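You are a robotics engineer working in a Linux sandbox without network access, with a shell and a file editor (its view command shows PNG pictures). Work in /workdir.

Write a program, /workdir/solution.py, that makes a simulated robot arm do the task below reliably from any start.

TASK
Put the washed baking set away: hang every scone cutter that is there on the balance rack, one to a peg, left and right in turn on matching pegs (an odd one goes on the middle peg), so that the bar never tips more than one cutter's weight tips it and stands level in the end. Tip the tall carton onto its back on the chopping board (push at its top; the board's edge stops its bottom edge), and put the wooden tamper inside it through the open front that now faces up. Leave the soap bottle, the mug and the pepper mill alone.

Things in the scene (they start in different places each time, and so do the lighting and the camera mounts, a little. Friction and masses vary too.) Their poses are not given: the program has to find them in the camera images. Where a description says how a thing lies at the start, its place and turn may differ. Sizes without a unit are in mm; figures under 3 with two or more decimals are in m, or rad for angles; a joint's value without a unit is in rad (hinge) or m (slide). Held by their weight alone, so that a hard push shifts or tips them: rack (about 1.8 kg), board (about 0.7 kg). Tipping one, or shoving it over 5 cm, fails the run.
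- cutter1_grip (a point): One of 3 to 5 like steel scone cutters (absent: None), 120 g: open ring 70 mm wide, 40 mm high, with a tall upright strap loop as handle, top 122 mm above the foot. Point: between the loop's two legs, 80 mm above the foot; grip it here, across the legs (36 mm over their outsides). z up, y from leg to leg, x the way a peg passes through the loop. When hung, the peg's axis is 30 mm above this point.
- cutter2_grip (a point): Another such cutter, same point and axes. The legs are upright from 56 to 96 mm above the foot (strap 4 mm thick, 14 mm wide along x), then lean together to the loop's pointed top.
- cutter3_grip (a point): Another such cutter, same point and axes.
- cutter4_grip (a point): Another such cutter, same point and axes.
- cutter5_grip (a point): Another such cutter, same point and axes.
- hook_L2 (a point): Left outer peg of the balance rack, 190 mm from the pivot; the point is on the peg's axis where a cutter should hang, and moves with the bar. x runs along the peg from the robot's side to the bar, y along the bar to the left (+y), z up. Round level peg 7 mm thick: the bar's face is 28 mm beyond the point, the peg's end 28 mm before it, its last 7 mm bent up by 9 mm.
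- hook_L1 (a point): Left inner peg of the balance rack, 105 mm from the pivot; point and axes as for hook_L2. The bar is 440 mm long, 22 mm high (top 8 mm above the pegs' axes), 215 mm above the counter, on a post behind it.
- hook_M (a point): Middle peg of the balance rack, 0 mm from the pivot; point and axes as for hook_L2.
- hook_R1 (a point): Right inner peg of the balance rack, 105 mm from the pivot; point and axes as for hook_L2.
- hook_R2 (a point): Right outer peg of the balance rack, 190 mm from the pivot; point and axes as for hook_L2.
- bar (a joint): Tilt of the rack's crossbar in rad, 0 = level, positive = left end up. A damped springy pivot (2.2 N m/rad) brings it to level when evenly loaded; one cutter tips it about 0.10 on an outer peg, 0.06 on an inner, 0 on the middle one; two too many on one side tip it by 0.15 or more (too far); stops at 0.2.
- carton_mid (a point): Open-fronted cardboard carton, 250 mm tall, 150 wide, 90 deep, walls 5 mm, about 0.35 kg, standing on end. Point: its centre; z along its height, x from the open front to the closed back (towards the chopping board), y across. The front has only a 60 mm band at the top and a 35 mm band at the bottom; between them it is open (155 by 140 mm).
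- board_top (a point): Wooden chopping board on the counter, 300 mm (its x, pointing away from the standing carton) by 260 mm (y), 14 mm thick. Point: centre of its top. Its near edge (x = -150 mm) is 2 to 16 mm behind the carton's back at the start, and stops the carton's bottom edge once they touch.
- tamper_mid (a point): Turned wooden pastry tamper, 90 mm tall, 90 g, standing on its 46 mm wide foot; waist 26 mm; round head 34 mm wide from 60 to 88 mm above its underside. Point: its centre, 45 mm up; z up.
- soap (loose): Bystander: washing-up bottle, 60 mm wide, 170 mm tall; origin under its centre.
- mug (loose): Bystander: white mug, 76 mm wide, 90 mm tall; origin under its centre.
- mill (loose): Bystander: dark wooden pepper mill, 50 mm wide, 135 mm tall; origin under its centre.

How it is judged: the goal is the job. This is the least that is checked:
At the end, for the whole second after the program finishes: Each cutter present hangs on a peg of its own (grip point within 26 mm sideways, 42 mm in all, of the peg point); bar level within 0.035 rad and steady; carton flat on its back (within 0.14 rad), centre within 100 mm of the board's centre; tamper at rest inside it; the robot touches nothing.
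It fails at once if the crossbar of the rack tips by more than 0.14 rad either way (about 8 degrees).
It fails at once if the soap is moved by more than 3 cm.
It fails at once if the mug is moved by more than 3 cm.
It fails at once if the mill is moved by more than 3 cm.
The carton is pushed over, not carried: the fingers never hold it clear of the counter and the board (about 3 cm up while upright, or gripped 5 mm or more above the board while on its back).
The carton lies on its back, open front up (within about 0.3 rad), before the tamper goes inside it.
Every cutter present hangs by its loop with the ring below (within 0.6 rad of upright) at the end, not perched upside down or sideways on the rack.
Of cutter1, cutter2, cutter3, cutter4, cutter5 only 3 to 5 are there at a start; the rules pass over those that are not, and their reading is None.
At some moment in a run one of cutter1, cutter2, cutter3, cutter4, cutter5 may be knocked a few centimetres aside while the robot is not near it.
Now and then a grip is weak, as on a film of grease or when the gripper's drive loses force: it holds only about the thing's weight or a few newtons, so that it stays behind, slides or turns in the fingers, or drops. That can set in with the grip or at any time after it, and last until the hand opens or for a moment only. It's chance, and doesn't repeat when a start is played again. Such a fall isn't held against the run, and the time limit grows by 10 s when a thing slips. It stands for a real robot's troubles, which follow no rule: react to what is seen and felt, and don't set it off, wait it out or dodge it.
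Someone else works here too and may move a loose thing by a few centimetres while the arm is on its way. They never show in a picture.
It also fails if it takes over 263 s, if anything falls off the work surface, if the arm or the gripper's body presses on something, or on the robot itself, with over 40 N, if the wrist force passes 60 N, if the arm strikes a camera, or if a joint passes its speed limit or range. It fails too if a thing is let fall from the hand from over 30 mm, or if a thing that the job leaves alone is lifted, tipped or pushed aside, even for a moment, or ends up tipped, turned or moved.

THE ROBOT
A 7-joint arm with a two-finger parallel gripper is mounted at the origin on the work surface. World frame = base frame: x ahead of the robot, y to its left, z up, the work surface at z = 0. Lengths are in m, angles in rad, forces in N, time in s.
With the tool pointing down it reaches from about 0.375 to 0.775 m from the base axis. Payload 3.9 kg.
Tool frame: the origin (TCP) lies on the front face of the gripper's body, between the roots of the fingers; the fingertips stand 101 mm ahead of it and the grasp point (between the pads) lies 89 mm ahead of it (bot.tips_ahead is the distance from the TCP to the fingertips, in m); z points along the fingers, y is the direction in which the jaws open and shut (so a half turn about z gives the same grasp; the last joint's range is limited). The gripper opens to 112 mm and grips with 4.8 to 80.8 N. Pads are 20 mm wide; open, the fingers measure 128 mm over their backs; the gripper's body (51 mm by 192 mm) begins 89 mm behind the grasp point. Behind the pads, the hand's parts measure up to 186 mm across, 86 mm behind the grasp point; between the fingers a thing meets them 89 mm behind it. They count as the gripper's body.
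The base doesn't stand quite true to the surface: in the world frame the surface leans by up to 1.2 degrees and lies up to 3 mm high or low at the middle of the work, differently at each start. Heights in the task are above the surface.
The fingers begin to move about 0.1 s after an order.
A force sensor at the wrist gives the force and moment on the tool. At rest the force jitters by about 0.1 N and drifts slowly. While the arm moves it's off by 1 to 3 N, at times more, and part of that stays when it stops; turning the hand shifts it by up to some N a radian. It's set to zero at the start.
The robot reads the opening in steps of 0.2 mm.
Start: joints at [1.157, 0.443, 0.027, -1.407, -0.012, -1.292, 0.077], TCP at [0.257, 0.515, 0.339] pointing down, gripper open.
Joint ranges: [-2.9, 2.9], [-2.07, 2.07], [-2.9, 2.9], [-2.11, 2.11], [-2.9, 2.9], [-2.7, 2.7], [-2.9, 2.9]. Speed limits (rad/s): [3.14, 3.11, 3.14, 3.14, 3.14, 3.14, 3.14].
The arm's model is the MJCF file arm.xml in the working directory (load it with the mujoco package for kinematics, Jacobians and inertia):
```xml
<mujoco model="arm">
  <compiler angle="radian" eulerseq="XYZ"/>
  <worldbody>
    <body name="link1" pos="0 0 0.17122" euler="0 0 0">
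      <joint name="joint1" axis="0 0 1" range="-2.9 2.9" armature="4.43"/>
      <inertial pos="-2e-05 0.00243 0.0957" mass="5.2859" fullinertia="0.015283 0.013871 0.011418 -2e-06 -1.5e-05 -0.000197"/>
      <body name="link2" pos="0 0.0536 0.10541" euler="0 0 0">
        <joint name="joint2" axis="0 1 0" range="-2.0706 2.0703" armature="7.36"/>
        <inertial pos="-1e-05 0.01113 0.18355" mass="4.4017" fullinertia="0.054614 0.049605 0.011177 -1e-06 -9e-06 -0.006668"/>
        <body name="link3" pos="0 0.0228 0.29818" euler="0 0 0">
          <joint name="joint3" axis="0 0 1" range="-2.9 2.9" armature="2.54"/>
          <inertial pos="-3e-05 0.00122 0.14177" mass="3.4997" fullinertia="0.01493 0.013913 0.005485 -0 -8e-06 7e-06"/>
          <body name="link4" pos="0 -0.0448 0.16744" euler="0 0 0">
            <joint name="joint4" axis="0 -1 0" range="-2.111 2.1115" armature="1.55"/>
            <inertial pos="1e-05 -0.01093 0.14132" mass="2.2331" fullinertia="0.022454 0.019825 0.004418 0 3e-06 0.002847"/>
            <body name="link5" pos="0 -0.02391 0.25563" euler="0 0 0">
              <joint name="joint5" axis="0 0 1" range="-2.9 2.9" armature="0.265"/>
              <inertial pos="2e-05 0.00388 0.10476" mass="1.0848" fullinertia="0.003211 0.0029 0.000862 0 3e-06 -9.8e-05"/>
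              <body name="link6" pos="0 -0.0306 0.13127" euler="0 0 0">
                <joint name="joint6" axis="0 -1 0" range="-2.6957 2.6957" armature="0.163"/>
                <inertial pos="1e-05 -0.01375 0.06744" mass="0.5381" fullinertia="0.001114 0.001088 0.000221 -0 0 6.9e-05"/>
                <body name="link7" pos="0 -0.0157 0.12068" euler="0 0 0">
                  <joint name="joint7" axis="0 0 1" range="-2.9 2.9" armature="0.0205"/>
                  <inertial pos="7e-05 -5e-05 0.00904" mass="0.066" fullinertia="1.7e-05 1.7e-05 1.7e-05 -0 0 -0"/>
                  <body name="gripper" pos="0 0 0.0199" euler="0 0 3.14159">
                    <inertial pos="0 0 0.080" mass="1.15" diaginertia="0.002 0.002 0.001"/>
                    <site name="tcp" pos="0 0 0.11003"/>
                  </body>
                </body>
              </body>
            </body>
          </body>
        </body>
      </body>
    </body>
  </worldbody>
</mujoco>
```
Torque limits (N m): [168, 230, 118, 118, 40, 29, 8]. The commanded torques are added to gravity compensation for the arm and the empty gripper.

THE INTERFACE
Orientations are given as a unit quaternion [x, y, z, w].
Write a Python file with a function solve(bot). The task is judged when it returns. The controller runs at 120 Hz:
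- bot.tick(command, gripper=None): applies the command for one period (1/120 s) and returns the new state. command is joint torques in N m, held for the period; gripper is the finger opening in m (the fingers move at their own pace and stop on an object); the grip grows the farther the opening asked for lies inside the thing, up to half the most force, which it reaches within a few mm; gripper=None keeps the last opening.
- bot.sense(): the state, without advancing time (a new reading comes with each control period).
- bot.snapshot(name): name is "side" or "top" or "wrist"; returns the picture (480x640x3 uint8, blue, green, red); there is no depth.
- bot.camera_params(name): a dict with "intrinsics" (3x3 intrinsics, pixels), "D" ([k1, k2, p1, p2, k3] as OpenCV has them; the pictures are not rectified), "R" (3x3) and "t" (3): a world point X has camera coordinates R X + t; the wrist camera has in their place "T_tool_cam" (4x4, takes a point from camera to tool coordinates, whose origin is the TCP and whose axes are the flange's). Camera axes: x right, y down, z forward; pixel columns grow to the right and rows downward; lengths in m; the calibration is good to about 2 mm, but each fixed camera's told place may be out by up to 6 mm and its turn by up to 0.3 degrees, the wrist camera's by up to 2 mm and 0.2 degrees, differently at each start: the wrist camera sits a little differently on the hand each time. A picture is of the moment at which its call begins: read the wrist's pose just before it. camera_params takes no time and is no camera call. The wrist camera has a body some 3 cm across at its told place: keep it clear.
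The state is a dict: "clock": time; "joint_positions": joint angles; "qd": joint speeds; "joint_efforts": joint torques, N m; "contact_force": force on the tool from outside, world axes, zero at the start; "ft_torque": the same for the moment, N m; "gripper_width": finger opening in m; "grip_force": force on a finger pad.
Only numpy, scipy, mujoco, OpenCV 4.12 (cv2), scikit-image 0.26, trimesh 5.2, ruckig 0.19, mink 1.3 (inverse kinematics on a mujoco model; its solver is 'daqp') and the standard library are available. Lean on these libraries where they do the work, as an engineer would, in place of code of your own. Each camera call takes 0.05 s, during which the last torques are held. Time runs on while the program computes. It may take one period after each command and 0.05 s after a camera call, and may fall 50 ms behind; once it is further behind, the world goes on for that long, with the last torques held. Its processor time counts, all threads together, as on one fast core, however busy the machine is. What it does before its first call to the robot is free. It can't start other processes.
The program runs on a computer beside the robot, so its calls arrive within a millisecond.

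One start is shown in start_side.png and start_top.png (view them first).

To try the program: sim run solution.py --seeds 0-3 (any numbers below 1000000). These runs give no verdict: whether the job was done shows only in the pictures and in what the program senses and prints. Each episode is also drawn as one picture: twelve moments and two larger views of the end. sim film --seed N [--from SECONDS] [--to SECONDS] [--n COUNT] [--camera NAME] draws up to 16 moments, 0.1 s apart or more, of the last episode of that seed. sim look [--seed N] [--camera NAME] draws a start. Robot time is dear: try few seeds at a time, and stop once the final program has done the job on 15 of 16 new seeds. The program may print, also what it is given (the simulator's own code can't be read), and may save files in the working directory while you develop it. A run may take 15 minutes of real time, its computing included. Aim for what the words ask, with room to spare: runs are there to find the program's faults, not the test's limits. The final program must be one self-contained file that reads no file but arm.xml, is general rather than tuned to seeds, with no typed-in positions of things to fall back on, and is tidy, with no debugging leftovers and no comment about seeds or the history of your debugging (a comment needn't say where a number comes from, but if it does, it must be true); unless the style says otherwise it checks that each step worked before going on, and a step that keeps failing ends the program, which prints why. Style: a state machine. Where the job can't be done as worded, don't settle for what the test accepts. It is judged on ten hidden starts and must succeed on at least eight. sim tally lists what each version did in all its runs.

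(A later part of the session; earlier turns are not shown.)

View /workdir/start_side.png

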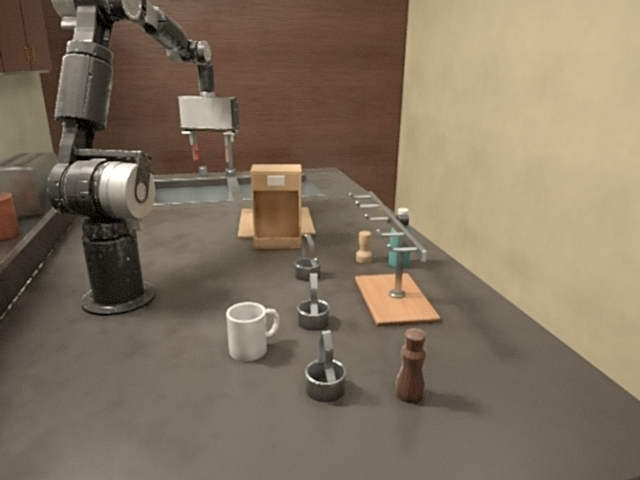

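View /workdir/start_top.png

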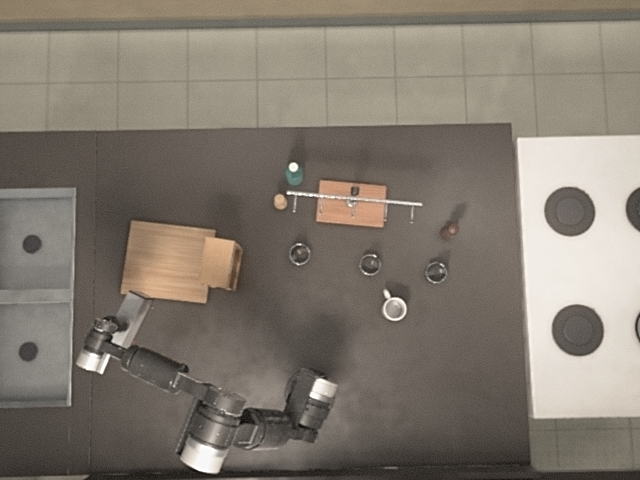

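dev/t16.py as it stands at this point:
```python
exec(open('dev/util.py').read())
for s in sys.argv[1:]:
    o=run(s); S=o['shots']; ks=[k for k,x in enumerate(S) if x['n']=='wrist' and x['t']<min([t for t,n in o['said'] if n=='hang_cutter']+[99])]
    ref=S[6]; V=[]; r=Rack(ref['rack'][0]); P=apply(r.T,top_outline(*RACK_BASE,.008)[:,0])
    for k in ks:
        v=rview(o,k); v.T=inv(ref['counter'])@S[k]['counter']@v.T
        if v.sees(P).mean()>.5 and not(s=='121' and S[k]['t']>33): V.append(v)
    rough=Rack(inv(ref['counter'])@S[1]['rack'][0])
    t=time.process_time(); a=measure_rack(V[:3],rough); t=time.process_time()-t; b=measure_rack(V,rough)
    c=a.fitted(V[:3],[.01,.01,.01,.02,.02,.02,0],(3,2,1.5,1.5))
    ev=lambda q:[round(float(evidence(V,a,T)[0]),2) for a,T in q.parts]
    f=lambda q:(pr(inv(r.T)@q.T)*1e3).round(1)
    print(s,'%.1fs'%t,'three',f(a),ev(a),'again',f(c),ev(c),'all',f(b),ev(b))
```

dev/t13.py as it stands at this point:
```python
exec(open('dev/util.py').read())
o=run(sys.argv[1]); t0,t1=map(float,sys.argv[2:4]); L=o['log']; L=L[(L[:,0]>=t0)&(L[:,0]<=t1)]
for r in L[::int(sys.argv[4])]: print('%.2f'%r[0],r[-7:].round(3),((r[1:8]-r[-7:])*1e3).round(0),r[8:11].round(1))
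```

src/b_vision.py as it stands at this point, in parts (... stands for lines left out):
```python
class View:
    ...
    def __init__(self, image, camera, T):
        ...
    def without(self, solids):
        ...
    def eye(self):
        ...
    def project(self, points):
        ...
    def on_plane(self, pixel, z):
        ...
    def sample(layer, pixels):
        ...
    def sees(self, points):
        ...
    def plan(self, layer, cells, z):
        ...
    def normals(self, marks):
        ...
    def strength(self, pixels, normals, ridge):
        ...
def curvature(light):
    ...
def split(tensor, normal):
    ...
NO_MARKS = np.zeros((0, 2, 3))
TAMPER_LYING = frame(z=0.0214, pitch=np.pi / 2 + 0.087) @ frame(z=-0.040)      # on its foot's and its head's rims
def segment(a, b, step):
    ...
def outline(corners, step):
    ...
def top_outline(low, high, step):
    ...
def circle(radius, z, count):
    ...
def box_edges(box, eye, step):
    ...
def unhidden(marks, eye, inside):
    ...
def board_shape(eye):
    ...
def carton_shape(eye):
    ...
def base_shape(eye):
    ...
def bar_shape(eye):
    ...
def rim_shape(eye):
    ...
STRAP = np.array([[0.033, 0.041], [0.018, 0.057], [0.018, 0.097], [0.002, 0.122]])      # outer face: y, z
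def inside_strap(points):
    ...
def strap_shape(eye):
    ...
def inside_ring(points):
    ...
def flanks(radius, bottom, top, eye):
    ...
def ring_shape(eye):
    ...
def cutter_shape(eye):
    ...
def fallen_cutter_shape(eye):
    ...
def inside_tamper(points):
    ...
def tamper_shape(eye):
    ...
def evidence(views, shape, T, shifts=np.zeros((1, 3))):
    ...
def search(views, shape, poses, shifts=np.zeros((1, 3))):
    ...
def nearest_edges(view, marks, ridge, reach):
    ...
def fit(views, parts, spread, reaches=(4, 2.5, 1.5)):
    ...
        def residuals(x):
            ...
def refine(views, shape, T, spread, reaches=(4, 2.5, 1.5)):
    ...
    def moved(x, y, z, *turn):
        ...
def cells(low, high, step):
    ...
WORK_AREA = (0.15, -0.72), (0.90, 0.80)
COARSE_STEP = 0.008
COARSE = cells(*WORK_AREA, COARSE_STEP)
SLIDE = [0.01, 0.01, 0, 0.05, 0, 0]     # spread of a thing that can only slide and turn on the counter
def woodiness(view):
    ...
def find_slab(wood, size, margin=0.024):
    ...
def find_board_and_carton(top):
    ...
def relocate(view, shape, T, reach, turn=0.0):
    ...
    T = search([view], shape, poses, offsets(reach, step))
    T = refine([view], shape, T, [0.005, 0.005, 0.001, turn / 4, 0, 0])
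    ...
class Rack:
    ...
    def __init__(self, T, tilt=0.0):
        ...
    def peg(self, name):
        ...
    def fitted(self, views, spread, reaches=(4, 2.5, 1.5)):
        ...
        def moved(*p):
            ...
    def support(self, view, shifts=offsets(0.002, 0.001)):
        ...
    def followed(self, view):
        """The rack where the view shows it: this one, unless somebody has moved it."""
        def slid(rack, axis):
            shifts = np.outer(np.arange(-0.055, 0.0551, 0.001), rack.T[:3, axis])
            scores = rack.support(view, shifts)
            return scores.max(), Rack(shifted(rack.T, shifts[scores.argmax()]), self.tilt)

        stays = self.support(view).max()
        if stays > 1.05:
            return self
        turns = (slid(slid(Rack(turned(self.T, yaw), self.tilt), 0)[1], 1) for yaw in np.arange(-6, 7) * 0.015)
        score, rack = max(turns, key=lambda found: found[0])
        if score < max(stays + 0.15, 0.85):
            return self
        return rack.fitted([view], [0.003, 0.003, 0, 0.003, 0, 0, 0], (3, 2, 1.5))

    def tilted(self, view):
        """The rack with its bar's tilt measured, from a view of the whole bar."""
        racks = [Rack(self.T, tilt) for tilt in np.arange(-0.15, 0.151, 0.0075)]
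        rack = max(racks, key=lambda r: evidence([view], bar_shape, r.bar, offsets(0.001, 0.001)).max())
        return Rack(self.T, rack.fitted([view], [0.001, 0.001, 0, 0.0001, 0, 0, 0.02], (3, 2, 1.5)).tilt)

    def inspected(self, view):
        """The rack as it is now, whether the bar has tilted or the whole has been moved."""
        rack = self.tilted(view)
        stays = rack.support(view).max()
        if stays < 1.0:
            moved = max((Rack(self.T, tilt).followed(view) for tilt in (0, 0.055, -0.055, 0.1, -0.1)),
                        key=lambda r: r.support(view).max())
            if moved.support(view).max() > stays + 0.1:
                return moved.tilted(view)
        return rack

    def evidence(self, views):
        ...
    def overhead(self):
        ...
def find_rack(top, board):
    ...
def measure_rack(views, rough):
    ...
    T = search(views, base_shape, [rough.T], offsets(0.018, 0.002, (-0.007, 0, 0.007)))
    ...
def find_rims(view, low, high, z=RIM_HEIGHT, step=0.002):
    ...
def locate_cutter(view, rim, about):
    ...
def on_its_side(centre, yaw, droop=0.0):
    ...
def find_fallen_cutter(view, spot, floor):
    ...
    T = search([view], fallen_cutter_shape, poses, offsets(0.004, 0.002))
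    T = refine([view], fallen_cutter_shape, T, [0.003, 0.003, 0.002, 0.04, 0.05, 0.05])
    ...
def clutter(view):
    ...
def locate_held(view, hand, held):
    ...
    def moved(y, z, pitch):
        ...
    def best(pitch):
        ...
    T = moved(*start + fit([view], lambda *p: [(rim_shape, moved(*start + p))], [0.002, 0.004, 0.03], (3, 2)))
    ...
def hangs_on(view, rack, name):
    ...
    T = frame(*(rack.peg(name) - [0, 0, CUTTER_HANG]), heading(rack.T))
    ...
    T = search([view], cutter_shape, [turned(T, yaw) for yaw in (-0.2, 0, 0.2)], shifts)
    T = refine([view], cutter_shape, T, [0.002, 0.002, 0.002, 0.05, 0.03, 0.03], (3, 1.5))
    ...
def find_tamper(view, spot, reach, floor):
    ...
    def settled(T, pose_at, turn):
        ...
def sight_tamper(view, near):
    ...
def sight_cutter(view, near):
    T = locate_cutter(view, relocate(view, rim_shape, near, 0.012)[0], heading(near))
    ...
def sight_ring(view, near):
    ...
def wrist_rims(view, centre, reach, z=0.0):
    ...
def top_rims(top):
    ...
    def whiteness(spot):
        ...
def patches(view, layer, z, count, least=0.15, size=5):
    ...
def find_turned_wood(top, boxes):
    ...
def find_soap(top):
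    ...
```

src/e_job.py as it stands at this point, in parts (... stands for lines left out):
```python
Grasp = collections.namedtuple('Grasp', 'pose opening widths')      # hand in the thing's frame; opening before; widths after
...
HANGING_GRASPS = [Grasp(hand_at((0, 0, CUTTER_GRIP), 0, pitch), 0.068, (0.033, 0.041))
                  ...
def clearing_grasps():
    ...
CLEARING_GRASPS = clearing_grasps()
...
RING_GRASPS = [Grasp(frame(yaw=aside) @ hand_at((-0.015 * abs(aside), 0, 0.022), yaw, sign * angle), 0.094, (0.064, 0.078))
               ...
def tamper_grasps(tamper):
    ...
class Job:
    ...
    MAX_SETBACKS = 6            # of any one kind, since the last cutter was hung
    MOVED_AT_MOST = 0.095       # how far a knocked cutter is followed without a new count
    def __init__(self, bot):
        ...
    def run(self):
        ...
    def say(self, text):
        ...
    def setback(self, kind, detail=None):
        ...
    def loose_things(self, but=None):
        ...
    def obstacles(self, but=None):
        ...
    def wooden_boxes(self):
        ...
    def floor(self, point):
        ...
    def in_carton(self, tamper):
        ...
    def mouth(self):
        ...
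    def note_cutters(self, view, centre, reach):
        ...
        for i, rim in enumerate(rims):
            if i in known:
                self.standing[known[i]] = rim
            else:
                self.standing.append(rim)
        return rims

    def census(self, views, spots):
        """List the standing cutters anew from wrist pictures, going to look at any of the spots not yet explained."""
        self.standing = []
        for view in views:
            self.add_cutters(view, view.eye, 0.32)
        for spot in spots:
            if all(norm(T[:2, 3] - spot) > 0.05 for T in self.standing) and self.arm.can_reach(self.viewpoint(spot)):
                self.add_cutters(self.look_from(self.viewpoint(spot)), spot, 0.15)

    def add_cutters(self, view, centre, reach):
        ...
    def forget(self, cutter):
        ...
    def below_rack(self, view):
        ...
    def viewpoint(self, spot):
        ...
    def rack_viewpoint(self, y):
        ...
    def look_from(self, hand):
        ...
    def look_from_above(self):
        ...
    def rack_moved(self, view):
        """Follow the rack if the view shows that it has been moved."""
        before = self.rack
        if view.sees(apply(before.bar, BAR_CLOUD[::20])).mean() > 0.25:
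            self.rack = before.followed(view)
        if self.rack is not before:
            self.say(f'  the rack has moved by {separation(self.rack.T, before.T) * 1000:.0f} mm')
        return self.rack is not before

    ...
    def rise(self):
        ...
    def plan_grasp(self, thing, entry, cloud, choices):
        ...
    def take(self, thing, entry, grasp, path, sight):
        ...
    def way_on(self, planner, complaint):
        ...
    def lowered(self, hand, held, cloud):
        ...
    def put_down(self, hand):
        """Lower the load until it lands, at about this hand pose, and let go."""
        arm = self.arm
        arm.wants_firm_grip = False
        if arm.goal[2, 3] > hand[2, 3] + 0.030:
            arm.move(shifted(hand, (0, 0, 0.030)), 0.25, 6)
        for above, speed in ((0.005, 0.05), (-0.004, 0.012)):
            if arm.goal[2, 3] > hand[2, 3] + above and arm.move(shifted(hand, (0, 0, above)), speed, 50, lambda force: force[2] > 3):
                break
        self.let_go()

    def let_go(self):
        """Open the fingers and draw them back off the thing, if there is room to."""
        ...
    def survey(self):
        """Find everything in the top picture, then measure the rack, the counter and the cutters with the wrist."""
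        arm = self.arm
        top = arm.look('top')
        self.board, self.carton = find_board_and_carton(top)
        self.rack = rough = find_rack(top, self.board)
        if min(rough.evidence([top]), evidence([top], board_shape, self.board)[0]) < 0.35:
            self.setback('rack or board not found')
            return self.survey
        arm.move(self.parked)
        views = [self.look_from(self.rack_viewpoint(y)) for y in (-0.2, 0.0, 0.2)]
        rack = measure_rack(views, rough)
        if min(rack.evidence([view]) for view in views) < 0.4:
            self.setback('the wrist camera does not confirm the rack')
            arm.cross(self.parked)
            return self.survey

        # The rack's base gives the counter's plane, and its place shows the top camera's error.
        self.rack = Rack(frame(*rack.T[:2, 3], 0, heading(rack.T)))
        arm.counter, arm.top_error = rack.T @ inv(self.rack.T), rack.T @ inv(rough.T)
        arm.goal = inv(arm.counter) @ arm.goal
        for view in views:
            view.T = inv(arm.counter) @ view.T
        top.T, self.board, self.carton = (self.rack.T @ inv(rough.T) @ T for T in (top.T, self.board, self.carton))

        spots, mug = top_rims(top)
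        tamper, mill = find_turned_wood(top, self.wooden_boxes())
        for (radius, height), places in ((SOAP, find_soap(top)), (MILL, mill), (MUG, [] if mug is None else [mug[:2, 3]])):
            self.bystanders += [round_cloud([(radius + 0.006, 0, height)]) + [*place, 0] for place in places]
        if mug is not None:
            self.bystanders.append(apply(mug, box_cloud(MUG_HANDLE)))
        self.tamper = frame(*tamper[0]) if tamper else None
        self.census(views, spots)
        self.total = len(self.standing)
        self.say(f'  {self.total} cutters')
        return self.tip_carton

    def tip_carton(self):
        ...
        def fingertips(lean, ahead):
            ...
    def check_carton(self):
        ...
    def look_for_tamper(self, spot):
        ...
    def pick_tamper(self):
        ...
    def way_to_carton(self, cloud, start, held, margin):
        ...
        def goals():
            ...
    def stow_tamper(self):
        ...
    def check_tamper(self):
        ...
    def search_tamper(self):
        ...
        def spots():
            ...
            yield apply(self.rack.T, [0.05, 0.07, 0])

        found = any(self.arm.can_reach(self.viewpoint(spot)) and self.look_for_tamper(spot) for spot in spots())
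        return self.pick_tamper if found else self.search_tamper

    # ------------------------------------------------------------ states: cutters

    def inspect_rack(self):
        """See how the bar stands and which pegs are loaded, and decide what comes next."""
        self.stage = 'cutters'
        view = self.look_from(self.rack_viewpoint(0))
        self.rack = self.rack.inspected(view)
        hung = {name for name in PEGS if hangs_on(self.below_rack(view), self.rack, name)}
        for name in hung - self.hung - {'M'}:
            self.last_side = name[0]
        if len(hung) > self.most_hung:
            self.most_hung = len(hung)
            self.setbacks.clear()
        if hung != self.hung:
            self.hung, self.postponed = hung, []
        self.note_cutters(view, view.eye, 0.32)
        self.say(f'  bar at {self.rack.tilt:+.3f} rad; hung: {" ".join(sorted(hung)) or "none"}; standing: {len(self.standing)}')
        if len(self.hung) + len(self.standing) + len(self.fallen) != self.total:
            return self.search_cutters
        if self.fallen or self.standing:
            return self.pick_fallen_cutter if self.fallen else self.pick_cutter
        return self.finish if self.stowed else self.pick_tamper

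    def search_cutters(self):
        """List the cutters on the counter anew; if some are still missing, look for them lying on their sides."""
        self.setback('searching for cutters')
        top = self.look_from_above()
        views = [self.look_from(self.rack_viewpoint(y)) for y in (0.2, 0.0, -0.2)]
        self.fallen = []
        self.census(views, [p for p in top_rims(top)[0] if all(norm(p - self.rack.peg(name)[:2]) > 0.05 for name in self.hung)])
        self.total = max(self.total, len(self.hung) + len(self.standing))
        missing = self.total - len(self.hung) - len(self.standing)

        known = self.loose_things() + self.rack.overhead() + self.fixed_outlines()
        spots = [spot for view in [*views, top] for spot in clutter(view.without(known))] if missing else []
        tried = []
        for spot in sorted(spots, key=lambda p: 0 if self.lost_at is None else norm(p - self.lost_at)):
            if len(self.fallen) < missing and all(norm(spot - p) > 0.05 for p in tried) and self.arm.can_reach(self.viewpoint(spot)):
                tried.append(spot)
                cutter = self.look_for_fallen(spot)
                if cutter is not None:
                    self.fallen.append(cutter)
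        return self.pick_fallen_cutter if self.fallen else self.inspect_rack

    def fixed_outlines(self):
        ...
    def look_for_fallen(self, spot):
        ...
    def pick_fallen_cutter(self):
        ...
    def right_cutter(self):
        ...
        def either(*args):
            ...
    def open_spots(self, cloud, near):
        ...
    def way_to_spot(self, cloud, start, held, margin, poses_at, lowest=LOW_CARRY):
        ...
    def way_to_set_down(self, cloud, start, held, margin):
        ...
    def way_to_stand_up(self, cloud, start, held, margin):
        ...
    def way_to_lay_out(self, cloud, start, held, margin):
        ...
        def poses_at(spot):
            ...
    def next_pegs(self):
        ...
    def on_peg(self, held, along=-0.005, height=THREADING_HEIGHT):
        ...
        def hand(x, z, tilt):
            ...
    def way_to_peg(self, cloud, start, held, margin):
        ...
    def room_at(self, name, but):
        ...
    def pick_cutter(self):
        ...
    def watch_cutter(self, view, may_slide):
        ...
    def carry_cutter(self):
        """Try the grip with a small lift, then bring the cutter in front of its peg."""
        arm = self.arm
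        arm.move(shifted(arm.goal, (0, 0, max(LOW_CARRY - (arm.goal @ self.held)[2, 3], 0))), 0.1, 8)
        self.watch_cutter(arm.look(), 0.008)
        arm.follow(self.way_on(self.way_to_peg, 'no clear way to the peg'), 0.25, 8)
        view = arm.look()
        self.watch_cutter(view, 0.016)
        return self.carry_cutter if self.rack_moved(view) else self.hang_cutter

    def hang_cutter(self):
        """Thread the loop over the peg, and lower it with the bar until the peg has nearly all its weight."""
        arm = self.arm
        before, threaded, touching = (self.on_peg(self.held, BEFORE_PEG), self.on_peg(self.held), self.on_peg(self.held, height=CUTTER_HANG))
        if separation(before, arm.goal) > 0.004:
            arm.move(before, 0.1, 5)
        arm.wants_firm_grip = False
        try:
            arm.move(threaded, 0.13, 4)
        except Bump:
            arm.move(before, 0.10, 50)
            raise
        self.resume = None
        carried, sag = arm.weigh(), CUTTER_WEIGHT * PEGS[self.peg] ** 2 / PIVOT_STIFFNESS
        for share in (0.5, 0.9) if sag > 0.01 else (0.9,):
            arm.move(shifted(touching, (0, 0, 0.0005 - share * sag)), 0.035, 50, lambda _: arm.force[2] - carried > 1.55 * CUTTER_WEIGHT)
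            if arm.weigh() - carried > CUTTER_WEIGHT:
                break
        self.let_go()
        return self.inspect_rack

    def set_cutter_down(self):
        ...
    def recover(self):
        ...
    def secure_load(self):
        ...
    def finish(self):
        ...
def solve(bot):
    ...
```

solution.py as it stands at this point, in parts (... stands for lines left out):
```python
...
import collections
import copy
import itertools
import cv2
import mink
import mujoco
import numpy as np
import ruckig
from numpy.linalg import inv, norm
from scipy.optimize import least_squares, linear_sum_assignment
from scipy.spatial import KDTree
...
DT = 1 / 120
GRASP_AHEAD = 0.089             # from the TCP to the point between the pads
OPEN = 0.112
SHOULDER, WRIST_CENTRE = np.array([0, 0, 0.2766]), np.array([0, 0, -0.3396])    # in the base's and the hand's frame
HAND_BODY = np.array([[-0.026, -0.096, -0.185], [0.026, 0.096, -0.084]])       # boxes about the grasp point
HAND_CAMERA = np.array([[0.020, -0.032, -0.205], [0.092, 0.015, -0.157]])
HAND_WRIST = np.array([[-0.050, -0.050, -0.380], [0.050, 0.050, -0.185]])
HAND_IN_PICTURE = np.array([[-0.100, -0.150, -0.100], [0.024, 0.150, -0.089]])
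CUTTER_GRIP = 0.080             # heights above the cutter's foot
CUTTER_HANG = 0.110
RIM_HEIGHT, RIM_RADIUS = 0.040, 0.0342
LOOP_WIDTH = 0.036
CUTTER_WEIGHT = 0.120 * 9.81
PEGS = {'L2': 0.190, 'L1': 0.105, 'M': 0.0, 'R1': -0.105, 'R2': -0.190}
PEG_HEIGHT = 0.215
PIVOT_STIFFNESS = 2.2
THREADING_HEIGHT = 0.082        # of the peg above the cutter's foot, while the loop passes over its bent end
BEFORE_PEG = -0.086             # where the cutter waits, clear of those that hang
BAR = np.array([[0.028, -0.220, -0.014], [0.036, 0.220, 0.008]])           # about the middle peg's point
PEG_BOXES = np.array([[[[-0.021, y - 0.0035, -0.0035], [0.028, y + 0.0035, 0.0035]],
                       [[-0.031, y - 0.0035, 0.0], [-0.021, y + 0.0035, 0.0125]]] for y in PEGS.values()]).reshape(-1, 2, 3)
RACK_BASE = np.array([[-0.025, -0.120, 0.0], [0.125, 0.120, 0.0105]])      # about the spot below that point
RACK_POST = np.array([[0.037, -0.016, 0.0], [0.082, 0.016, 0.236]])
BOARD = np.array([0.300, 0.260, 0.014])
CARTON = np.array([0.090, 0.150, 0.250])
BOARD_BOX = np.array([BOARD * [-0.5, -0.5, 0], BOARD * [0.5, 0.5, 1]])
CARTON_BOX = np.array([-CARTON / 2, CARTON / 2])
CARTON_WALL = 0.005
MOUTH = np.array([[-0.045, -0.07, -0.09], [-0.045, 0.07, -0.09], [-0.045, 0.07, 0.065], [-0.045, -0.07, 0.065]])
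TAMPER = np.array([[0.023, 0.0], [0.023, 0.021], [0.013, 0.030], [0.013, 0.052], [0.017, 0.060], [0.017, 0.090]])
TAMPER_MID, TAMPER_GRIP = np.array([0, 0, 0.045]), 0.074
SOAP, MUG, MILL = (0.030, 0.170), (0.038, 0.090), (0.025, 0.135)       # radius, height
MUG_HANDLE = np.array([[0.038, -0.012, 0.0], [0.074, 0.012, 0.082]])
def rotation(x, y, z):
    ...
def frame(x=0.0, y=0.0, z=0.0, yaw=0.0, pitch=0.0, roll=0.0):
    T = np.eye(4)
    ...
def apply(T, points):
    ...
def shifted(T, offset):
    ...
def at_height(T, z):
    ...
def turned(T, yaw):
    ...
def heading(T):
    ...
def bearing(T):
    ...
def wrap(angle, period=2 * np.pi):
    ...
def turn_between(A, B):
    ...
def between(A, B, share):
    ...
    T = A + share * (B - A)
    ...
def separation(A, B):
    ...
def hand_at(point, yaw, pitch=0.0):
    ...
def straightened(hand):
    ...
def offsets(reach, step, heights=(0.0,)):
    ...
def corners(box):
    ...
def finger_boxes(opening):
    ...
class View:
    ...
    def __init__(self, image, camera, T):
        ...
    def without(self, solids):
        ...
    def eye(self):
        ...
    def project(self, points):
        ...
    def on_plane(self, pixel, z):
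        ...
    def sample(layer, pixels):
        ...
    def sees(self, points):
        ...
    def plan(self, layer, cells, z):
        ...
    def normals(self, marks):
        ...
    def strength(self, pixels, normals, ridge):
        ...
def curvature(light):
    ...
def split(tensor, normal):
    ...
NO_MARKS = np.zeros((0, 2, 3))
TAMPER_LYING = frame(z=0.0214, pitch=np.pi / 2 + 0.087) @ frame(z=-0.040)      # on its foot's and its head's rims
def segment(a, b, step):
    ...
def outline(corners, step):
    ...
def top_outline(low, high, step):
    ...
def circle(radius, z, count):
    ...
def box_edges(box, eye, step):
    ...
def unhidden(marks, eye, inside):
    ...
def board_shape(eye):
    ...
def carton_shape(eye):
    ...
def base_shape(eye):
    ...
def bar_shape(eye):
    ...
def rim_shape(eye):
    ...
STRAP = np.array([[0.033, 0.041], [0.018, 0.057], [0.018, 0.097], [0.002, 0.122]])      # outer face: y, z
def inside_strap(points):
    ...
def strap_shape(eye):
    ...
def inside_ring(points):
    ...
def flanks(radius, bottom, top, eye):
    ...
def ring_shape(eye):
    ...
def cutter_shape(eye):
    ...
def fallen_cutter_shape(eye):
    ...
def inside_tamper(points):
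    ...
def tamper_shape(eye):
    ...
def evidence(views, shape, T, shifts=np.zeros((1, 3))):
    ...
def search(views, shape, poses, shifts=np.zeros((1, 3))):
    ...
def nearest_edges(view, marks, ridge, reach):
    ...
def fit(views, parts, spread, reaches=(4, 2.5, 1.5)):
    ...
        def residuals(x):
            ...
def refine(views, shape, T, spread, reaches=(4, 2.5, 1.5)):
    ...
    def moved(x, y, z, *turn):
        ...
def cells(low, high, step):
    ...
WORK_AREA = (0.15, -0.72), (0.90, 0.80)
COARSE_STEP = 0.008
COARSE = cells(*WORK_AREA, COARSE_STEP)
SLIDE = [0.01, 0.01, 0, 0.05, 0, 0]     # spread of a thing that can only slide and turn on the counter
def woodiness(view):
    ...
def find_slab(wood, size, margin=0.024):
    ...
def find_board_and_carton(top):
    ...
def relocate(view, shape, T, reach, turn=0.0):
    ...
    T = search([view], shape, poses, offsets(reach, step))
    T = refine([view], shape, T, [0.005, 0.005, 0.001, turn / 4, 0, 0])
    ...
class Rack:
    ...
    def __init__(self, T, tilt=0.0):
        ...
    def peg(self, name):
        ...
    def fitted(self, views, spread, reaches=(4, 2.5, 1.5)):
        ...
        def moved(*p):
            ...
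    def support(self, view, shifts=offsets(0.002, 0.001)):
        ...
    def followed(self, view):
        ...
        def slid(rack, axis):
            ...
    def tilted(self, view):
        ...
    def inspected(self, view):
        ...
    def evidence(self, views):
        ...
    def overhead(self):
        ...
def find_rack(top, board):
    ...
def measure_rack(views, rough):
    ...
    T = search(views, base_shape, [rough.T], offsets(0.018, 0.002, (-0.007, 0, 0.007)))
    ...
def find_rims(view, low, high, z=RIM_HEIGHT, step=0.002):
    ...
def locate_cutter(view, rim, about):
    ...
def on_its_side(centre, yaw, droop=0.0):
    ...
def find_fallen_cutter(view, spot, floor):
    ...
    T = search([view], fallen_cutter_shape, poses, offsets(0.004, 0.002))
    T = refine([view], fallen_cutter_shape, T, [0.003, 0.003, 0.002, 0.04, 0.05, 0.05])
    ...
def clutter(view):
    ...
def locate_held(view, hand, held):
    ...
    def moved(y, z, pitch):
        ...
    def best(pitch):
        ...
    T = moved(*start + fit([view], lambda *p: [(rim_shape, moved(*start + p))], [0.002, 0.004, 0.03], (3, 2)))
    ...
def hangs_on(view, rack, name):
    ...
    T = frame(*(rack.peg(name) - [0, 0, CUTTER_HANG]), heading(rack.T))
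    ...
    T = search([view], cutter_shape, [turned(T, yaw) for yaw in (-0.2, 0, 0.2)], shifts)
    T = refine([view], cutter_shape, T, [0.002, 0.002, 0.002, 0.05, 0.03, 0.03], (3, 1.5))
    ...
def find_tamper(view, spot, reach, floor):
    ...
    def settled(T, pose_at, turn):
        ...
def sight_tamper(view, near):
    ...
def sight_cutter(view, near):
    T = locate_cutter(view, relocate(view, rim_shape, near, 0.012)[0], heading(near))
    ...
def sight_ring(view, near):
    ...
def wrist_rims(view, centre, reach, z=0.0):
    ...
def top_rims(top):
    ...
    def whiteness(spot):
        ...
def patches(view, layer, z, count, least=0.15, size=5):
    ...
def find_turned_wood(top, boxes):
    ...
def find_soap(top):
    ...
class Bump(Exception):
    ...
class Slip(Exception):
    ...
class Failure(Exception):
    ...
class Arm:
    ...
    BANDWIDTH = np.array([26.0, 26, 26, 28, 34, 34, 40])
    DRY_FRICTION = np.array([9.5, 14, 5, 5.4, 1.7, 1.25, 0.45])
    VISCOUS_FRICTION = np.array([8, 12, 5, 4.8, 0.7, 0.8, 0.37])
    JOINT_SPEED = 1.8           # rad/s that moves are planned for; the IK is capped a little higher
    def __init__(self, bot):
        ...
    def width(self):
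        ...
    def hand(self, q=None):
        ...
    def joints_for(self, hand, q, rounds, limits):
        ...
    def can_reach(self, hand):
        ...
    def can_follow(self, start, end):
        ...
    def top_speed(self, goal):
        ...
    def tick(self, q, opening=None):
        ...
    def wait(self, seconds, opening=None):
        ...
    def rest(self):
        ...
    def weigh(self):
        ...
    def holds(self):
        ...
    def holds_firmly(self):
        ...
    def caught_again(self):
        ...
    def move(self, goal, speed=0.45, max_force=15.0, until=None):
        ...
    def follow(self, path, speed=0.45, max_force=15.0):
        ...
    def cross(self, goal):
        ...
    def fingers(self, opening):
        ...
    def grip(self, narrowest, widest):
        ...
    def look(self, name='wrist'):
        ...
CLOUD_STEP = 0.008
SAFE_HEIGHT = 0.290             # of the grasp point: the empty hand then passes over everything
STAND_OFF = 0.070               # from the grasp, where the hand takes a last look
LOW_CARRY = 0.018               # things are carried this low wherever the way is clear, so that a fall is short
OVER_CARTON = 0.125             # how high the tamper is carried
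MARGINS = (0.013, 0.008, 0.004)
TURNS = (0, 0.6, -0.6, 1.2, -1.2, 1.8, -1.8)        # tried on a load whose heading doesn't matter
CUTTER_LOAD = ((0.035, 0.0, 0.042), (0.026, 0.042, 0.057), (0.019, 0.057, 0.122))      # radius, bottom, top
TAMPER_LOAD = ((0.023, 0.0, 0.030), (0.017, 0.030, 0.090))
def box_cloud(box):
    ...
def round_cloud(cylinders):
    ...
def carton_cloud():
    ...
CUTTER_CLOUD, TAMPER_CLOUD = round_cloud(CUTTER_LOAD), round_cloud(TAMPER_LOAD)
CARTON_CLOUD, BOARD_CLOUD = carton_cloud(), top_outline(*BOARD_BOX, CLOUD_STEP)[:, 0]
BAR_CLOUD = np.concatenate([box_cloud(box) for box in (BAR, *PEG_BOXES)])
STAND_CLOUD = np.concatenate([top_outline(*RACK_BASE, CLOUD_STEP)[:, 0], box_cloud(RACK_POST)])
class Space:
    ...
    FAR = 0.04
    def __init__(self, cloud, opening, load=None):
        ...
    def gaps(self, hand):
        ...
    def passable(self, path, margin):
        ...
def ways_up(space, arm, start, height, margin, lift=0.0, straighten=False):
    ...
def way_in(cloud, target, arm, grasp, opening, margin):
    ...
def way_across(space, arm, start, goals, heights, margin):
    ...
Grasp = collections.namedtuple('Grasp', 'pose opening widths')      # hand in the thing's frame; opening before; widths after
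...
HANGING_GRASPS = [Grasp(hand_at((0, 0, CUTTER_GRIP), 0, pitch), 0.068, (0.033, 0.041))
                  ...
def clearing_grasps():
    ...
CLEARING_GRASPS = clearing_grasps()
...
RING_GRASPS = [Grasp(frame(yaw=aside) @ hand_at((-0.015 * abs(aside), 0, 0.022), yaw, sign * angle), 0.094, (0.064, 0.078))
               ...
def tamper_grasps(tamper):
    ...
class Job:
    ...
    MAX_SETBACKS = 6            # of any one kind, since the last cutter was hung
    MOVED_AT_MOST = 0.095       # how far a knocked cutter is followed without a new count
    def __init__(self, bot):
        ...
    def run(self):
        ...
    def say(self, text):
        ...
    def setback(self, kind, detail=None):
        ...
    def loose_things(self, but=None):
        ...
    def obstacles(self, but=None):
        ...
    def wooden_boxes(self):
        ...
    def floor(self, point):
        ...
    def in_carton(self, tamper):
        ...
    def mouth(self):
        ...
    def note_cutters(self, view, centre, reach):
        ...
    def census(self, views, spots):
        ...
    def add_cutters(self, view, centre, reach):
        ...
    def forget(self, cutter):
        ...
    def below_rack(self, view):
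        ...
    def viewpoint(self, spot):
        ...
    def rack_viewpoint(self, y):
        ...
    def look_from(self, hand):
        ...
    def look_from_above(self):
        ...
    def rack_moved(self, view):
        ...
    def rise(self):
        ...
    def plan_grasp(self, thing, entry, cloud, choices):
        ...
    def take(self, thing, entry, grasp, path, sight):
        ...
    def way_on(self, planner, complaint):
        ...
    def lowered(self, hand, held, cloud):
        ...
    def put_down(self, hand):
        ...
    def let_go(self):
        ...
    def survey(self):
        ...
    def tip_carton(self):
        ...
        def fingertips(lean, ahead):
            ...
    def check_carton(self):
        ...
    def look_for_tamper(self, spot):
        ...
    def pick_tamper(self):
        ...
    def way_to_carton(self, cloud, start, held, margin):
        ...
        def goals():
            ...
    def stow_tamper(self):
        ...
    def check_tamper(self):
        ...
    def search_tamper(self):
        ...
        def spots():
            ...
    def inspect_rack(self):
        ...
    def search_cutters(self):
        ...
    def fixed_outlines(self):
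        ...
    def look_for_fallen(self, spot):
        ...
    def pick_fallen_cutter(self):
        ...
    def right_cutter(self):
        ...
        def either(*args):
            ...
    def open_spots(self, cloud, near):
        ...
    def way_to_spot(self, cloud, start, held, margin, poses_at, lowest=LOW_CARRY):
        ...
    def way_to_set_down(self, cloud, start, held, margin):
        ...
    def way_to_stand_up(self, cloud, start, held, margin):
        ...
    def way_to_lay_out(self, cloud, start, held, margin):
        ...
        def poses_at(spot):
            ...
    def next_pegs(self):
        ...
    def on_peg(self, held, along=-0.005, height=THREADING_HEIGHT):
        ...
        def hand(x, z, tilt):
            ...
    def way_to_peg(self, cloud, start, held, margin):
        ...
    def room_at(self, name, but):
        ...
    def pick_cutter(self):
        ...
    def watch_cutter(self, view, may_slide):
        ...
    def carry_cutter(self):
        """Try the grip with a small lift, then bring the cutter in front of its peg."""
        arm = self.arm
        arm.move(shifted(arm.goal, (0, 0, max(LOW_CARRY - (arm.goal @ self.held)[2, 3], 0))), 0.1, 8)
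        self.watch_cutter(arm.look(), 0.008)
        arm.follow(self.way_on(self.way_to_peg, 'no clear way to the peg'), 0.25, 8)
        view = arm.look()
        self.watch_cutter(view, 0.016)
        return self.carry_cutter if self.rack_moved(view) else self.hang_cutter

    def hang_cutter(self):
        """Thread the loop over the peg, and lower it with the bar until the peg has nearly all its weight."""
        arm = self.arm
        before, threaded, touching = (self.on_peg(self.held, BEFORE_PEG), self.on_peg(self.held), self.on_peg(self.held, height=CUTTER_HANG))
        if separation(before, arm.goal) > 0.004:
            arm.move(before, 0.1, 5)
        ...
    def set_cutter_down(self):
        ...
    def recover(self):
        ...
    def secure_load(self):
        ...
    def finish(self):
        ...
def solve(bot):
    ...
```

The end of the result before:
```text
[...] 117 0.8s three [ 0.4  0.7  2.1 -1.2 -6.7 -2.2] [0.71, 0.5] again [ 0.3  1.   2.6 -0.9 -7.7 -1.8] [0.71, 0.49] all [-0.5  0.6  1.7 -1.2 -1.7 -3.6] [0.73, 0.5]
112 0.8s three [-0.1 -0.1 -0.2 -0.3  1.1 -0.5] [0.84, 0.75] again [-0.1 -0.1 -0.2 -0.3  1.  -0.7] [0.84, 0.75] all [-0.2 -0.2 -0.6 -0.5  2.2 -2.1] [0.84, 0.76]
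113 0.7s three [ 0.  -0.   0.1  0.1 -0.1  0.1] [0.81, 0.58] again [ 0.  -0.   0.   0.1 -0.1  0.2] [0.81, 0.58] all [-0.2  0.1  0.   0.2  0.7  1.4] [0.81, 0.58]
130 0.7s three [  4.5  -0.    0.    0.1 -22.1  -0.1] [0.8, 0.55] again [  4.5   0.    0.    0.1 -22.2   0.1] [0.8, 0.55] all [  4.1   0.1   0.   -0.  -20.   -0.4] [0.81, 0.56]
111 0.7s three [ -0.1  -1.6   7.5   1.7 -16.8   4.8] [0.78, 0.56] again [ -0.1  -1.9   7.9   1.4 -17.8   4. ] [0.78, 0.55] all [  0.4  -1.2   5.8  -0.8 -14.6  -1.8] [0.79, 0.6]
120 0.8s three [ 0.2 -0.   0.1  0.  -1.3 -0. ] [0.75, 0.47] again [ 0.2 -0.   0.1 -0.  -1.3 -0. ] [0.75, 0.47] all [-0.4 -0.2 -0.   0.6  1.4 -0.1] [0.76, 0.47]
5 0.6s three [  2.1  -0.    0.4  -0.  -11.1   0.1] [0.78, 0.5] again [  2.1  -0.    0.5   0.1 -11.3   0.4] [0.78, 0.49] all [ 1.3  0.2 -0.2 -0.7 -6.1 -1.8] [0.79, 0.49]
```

```bash
cd /workdir && cat >> dev/t16.py <<'P'
    for T in S[5]['standing']: print('     old z %.1f  three %.1f all %.1f'%(T[2,3]*1e3,apply(inv(a.T),T[:3,3])[2]*1e3,apply(inv(b.T),T[:3,3])[2]*1e3),apply(inv(a.T),T[:3,3])[:2].round(2))
P
python3 dev/t16.py 106 115 117 130 111 5 | cut -c1-75
```

```text
106 0.8s three [  9.4  -0.7  -2.3   2.9 -40.2   6.8] [0.75, 0.64] again [  
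     old z -1.2  three 1.3 all 1.9 [ 0.04 -0.24]
     old z -1.4  three 9.4 all 9.0 [-0.19 -0.11]
     old z -3.4  three 1.7 all 1.9 [-0.11  0.23]
     old z -4.7  three 1.9 all 2.0 [-0.12  0.09]
     old z -3.1  three 3.5 all 3.6 [-0.08 -0.15]
115 0.8s three [  3.5  -0.4   3.1   3.4 -24.4   6.9] [0.77, 0.53] again [  
     old z 0.2  three 2.0 all 2.2 [-0.18 -0.06]
     old z 1.1  three -2.2 all -0.2 [-0.07  0.28]
     old z -0.2  three -1.8 all -0.4 [-0.1   0.12]
     old z 2.2  three -3.0 all -0.4 [0.03 0.18]
     old z 0.0  three 0.6 all 1.1 [-0.11 -0.14]
117 0.8s three [ 0.4  0.7  2.1 -1.2 -6.7 -2.2] [0.71, 0.5] again [ 0.3  1. 
     old z 1.3  three 0.8 all 0.2 [-0.21  0.07]
     old z 2.6  three 2.0 all 1.9 [-0.15  0.2 ]
     old z 1.7  three 0.5 all 0.5 [-0.11  0.1 ]
     old z 3.1  three 2.1 all 1.2 [-0.22 -0.16]
     old z 2.8  three 1.8 all 1.3 [-0.17 -0.04]
130 0.7s three [  4.5  -0.    0.    0.1 -22.1  -0.1] [0.8, 0.55] again [  4
     old z -0.7  three 2.9 all 2.5 [-0.17 -0.01]
     old z 0.1  three 3.2 all 2.8 [-0.14 -0.21]
     old z -0.6  three 3.2 all 2.8 [-0.18 -0.11]
111 0.7s three [ -0.1  -1.6   7.5   1.7 -16.8   4.8] [0.78, 0.56] again [ -
     old z 4.1  three -3.3 all -0.3 [-0.07  0.22]
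     old z 3.5  three -1.6 all -0.7 [-0.12 -0.07]
     old z 3.1  three -2.0 all 0.1 [-0.17  0.12]
5 0.6s three [  2.1  -0.    0.4  -0.  -11.1   0.1] [0.78, 0.5] again [  2.1
     old z 0.5  three 2.2 all 1.9 [-0.18  0.01]
     old z -0.6  three 0.0 all 0.4 [-0.09  0.16]
     old z 0.4  three 1.3 all 1.1 [-0.12 -0.08]
```

```bash
cd /workdir && cat > dev/t17.py <<'P'
exec(open('dev/util.py').read())
for s in sys.argv[1:]:
    o=run(s); S=o['shots']; L=o['log']
    for t,n in o['said']:
        if n!='hang_cutter': continue
        k=max(k for k,x in enumerate(S) if x['t']<=t); v=rview(o,k); r=Rack(*S[k]['rack'])
        sh=offsets(.009,.0005)@r.T[:3,:3].T; sc=evidence([v],bar_shape,r.bar,sh); su=r.support(v,sh)
        t1=[tt for tt,nn in o['said'] if tt>t][0]; M=L[(L[:,0]>t)&(L[:,0]<t1)]; i=np.argmax(M[:,14+2]>.037)
        F=(M[i-8:i-2,8:11].mean(0)-M[:10,8:11].mean(0))@r.T[:3,:3]
        print(s,'%.0f'%t,'stay %.2f'%r.support(v).max(),'best %.2f'%su.max(),(sh[su.argmax()]@r.T[:3,:3]*1e3).round(1)[:2],'bar %.2f->%.2f'%(evidence([v],bar_shape,r.bar)[0],sc.max()),(sh[sc.argmax()]@r.T[:3,:3]*1e3).round(1)[:2],'held y %.1f z %.1f'%tuple(inv(S[k]['held'])[1:3,3]*1e3),'F',F.round(1))
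P
python3 dev/t17.py 106 121 115 117 112 113 130 111
```

```text
106 52 stay 1.16 best 1.16 [-1.   2.5] bar 0.44->0.65 [-8.5  0.5] held y 0.5 z 78.3 F [0.5 0.8 1.1]
106 76 stay 1.19 best 1.19 [-0.5  2. ] bar 0.48->0.66 [-9.   1.5] held y 0.5 z 82.0 F [0.4 1.9 1.2]
106 89 stay 0.84 best 0.93 [-0.5  4. ] bar 0.27->0.48 [-8.5  0.5] held y 0.7 z 81.6 F [0.6 1.  1.5]
106 103 stay 1.01 best 1.02 [-1.  1.] bar 0.37->0.54 [-8.5  1. ] held y 0.5 z 80.3 F [0.3 1.  0.7]
106 117 stay 0.93 best 0.94 [-1.  3.] bar 0.40->0.66 [-8.5  0. ] held y 0.7 z 78.3 F [0.2 2.4 2.2]
121 50 stay 1.47 best 1.47 [ 0.  -0.5] bar 0.68->0.69 [-0.   0.5] held y 2.2 z 84.1 F [ 0.6 -0.7  0.6]
121 73 stay 1.33 best 1.33 [0. 0.] bar 0.68->0.68 [0. 0.] held y 2.4 z 82.8 F [ 0.1 -1.   1. ]
121 93 stay 1.21 best 1.21 [0. 0.] bar 0.61->0.61 [0. 0.] held y 2.2 z 80.9 F [ 0.5 -0.2  0.4]
115 59 stay 1.31 best 1.31 [ 3. -1.] bar 0.38->0.71 [-2. -1.] held y 0.8 z 84.0 F [ 0.5 -0.9  0.4]
115 83 stay 1.20 best 1.21 [-1.5 -0.5] bar 0.42->0.68 [-1.5 -0.5] held y 1.0 z 82.7 F [ 0.1 -1.   1.1]
115 103 stay 0.93 best 0.96 [ 3.  -1.5] bar 0.23->0.50 [-2.  -1.5] held y 0.8 z 82.4 F [ 0.5 -2.6  1.3]
115 129 stay 1.02 best 1.10 [ 3.  -0.5] bar 0.36->0.57 [-1.5 -1. ] held y 0.5 z 82.9 F [ 0.4 -1.7  0.9]
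115 143 stay 0.99 best 1.02 [ 3.  -0.5] bar 0.30->0.59 [-1.5 -1.5] held y 0.4 z 80.6 F [ 0.4 -1.1  4.9]
117 42 stay 1.52 best 1.52 [-1.  1.] bar 0.55->0.73 [-1.   1.5] held y 1.1 z 78.7 F [0.8 1.1 1.1]
117 87 stay 1.49 best 1.49 [-1.  1.] bar 0.52->0.72 [-1.5  1. ] held y 1.4 z 78.2 F [0.6 1.3 0.9]
117 108 stay 1.14 best 1.14 [-0.5  0. ] bar 0.47->0.54 [-1.  0.] held y 1.4 z 80.0 F [ 0.3 -0.8  1.2]
117 122 stay 1.24 best 1.24 [-1.  1.] bar 0.40->0.53 [-1.   0.5] held y 1.3 z 76.9 F [0.1 1.5 1.8]
117 137 stay 1.20 best 1.21 [-1.   0.5] bar 0.44->0.61 [-1.   1.5] held y 1.3 z 79.5 F [0.  3.6 6.3]
112 40 stay 1.50 best 1.51 [-0.   0.5] bar 0.69->0.71 [0.  1.5] held y 2.0 z 80.4 F [0.6 1.3 1. ]
112 95 stay 1.52 best 1.54 [-0.5  0. ] bar 0.74->0.76 [-0.5  0. ] held y 1.8 z 84.3 F [0.4 2.1 1.4]
112 109 stay 1.22 best 1.22 [-0.5  0. ] bar 0.61->0.61 [0. 0.] held y 2.1 z 82.4 F [0.3 0.9 1.3]
113 60 stay 1.48 best 1.50 [-0.5  0.5] bar 0.64->0.70 [-0.5  0.5] held y 1.0 z 83.4 F [0.  1.1 1. ]
113 108 stay 1.32 best 1.35 [-0.5  0.5] bar 0.61->0.66 [-0.5  0.5] held y 1.3 z 79.7 F [0.3 1.  0.8]
113 123 stay 1.12 best 1.17 [-0.5  0.5] bar 0.52->0.59 [-0.5  0.5] held y 1.1 z 83.5 F [0.3 1.2 0.9]
130 48 stay 1.31 best 1.31 [0.5 0. ] bar 0.74->0.74 [0. 0.] held y 2.4 z 79.3 F [ 0.1 -0.8  1.5]
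130 84 stay 1.32 best 1.33 [-0.5 -0. ] bar 0.73->0.74 [-0.5 -0. ] held y 2.4 z 82.4 F [0.6 0.6 1.2]
130 97 stay 1.09 best 1.09 [0. 0.] bar 0.67->0.67 [0. 0.] held y 2.2 z 79.4 F [0.6 1.6 1.9]
111 37 stay 1.27 best 1.38 [-0. -4.] bar 0.61->0.62 [0.  0.5] held y 1.7 z 82.5 F [ 0.6 -2.6  2.5]
111 86 stay 1.18 best 1.19 [ 0.5 -0. ] bar 0.56->0.56 [0. 0.] held y 1.4 z 82.9 F [ 0.5 -1.2  1.3]
111 99 stay 1.06 best 1.07 [-1. -1.] bar 0.37->0.51 [-1.5 -1.5] held y 1.3 z 79.4 F [ 0.4 -3.1  2.6]
```

```bash
cd /workdir && python3 - <<'P'
def sub(f,a,b,n=1):
    s=open(f).read(); assert s.count(a)==n,(f,a,s.count(a)); open(f,'w').write(s.replace(a,b))
f='src/b_vision.py'
sub(f,"if stays > 1.05:","if stays > 1.2:")
sub(f,"if stays < 1.0:","if stays < 1.1:")
sub(f,'''    def tilted(self, view):''','''    def aligned(self, view):
        """The rack shifted by the few millimetres that best lay its bar and pegs on a close view of them."""
        bar = search([view], bar_shape, [self.bar], offsets(0.009, 0.001))
        return Rack(shifted(self.T, bar[:3, 3] - self.bar[:3, 3]), self.tilt)

    def tilted(self, view):''')
f='src/e_job.py'
sub(f,"if view.sees(apply(before.bar, BAR_CLOUD[::20])).mean() > 0.25:","if view.sees(apply(before.bar, np.linspace(*BAR, 20))).mean() > 0.2:")
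sub(f,'''        views = [self.look_from(self.rack_viewpoint(y)) for y in (-0.2, 0.0, 0.2)]
''','''        over_bar = hand_at(apply(rough.T, [0, 0, 0.32]), heading(rough.T))
        views = [self.look_from(hand) for hand in (over_bar, *map(self.rack_viewpoint, (-0.2, 0.0, 0.2)))]
''')
sub(f,'''        return self.carry_cutter if self.rack_moved(view) else self.hang_cutter
''','''        if self.rack_moved(view):
            return self.carry_cutter
        self.rack = self.rack.aligned(view)
        return self.hang_cutter
''')
s=open(f).read(); i=s.index("        carried, sag = arm.weigh()"); j=s.index("        self.let_go()\n        return self.inspect_rack\n\n    def set_cutter_down")
s=s[:i]+'''        carried, sag = arm.weigh(), CUTTER_WEIGHT * PEGS[self.peg] ** 2 / PIVOT_STIFFNESS

        def pressing(_):
            return arm.force[2] - carried > 1.55 * CUTTER_WEIGHT

        arm.move(shifted(touching, (0, 0, -0.5 * sag)), 0.035, 50, pressing)
        on_the_peg = np.clip((arm.weigh() - carried) / CUTTER_WEIGHT, 0.5, 0.9)
        arm.move(shifted(arm.goal, (0, 0, (on_the_peg - 0.9) * sag)), 0.035, 50, pressing)
'''+s[j:]
i=s.index("    def inspect_rack"); j=s.index("    def search_cutters")
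s=s[:i]+'''    def inspect_rack(self):
        """See how the bar stands and which pegs are loaded, and decide what comes next."""
        self.stage = 'cutters'
        for _ in range(3):
            view = self.look_from(self.rack_viewpoint(0))
            self.rack = self.rack.inspected(view)
            hung = {name for name in PEGS if hangs_on(self.below_rack(view), self.rack, name)}
            if len(hung) + len(self.standing) + len(self.fallen) >= self.total:
                break
            self.arm.wait(0.8)          # a cutter may be swinging
        self.note_hung(hung)
        self.note_cutters(view, view.eye, 0.32)
        self.say(f'  bar at {self.rack.tilt:+.3f} rad; hung: {" ".join(sorted(hung))}; standing: {len(self.standing)}')
        if len(self.hung) + len(self.standing) + len(self.fallen) != self.total:
            return self.search_cutters
        if self.fallen or self.standing:
            return self.pick_fallen_cutter if self.fallen else self.pick_cutter
        return self.finish if self.stowed else self.pick_tamper

'''+s[j:]
s=s.replace('''    def census(self''','''    def note_hung(self, hung):
        for name in hung - self.hung - {'M'}:
            self.last_side = name[0]
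        if len(hung) > self.most_hung:
            self.most_hung = len(hung)
            self.setbacks.clear()
        if hung != self.hung:
            self.hung, self.postponed = hung, []

    def census(self''')
s=s.replace('''hung: {" ".join(sorted(hung))};''','''hung: {sorted(hung)};''')
open(f,'w').write(s)
P
cat > dev/t18.py <<'P'
exec(open('dev/util.py').read())
o=run(106); k=max(k for k,x in enumerate(o['shots']) if x['t']<122.2); v=rview(o,k); r=Rack(*o['shots'][k]['rack']); w=v.without(r.overhead())
R=wrist_rims(w,v.eye,.32); print([apply(inv(r.T),T[:3,3]) for T in R],[evidence([w],rim_shape,T) for T in R],[apply(inv(r.T),T[:3,3]) for T in o['shots'][k]['standing']])
cv2.imwrite('m.png',draw(v,[(rim_shape,T) for T in R],2))
P
python3 dev/t18.py
```

View /workdir/m.png

```text
[] [] [array([-0.3143, -0.3077,  0.0016])]
```

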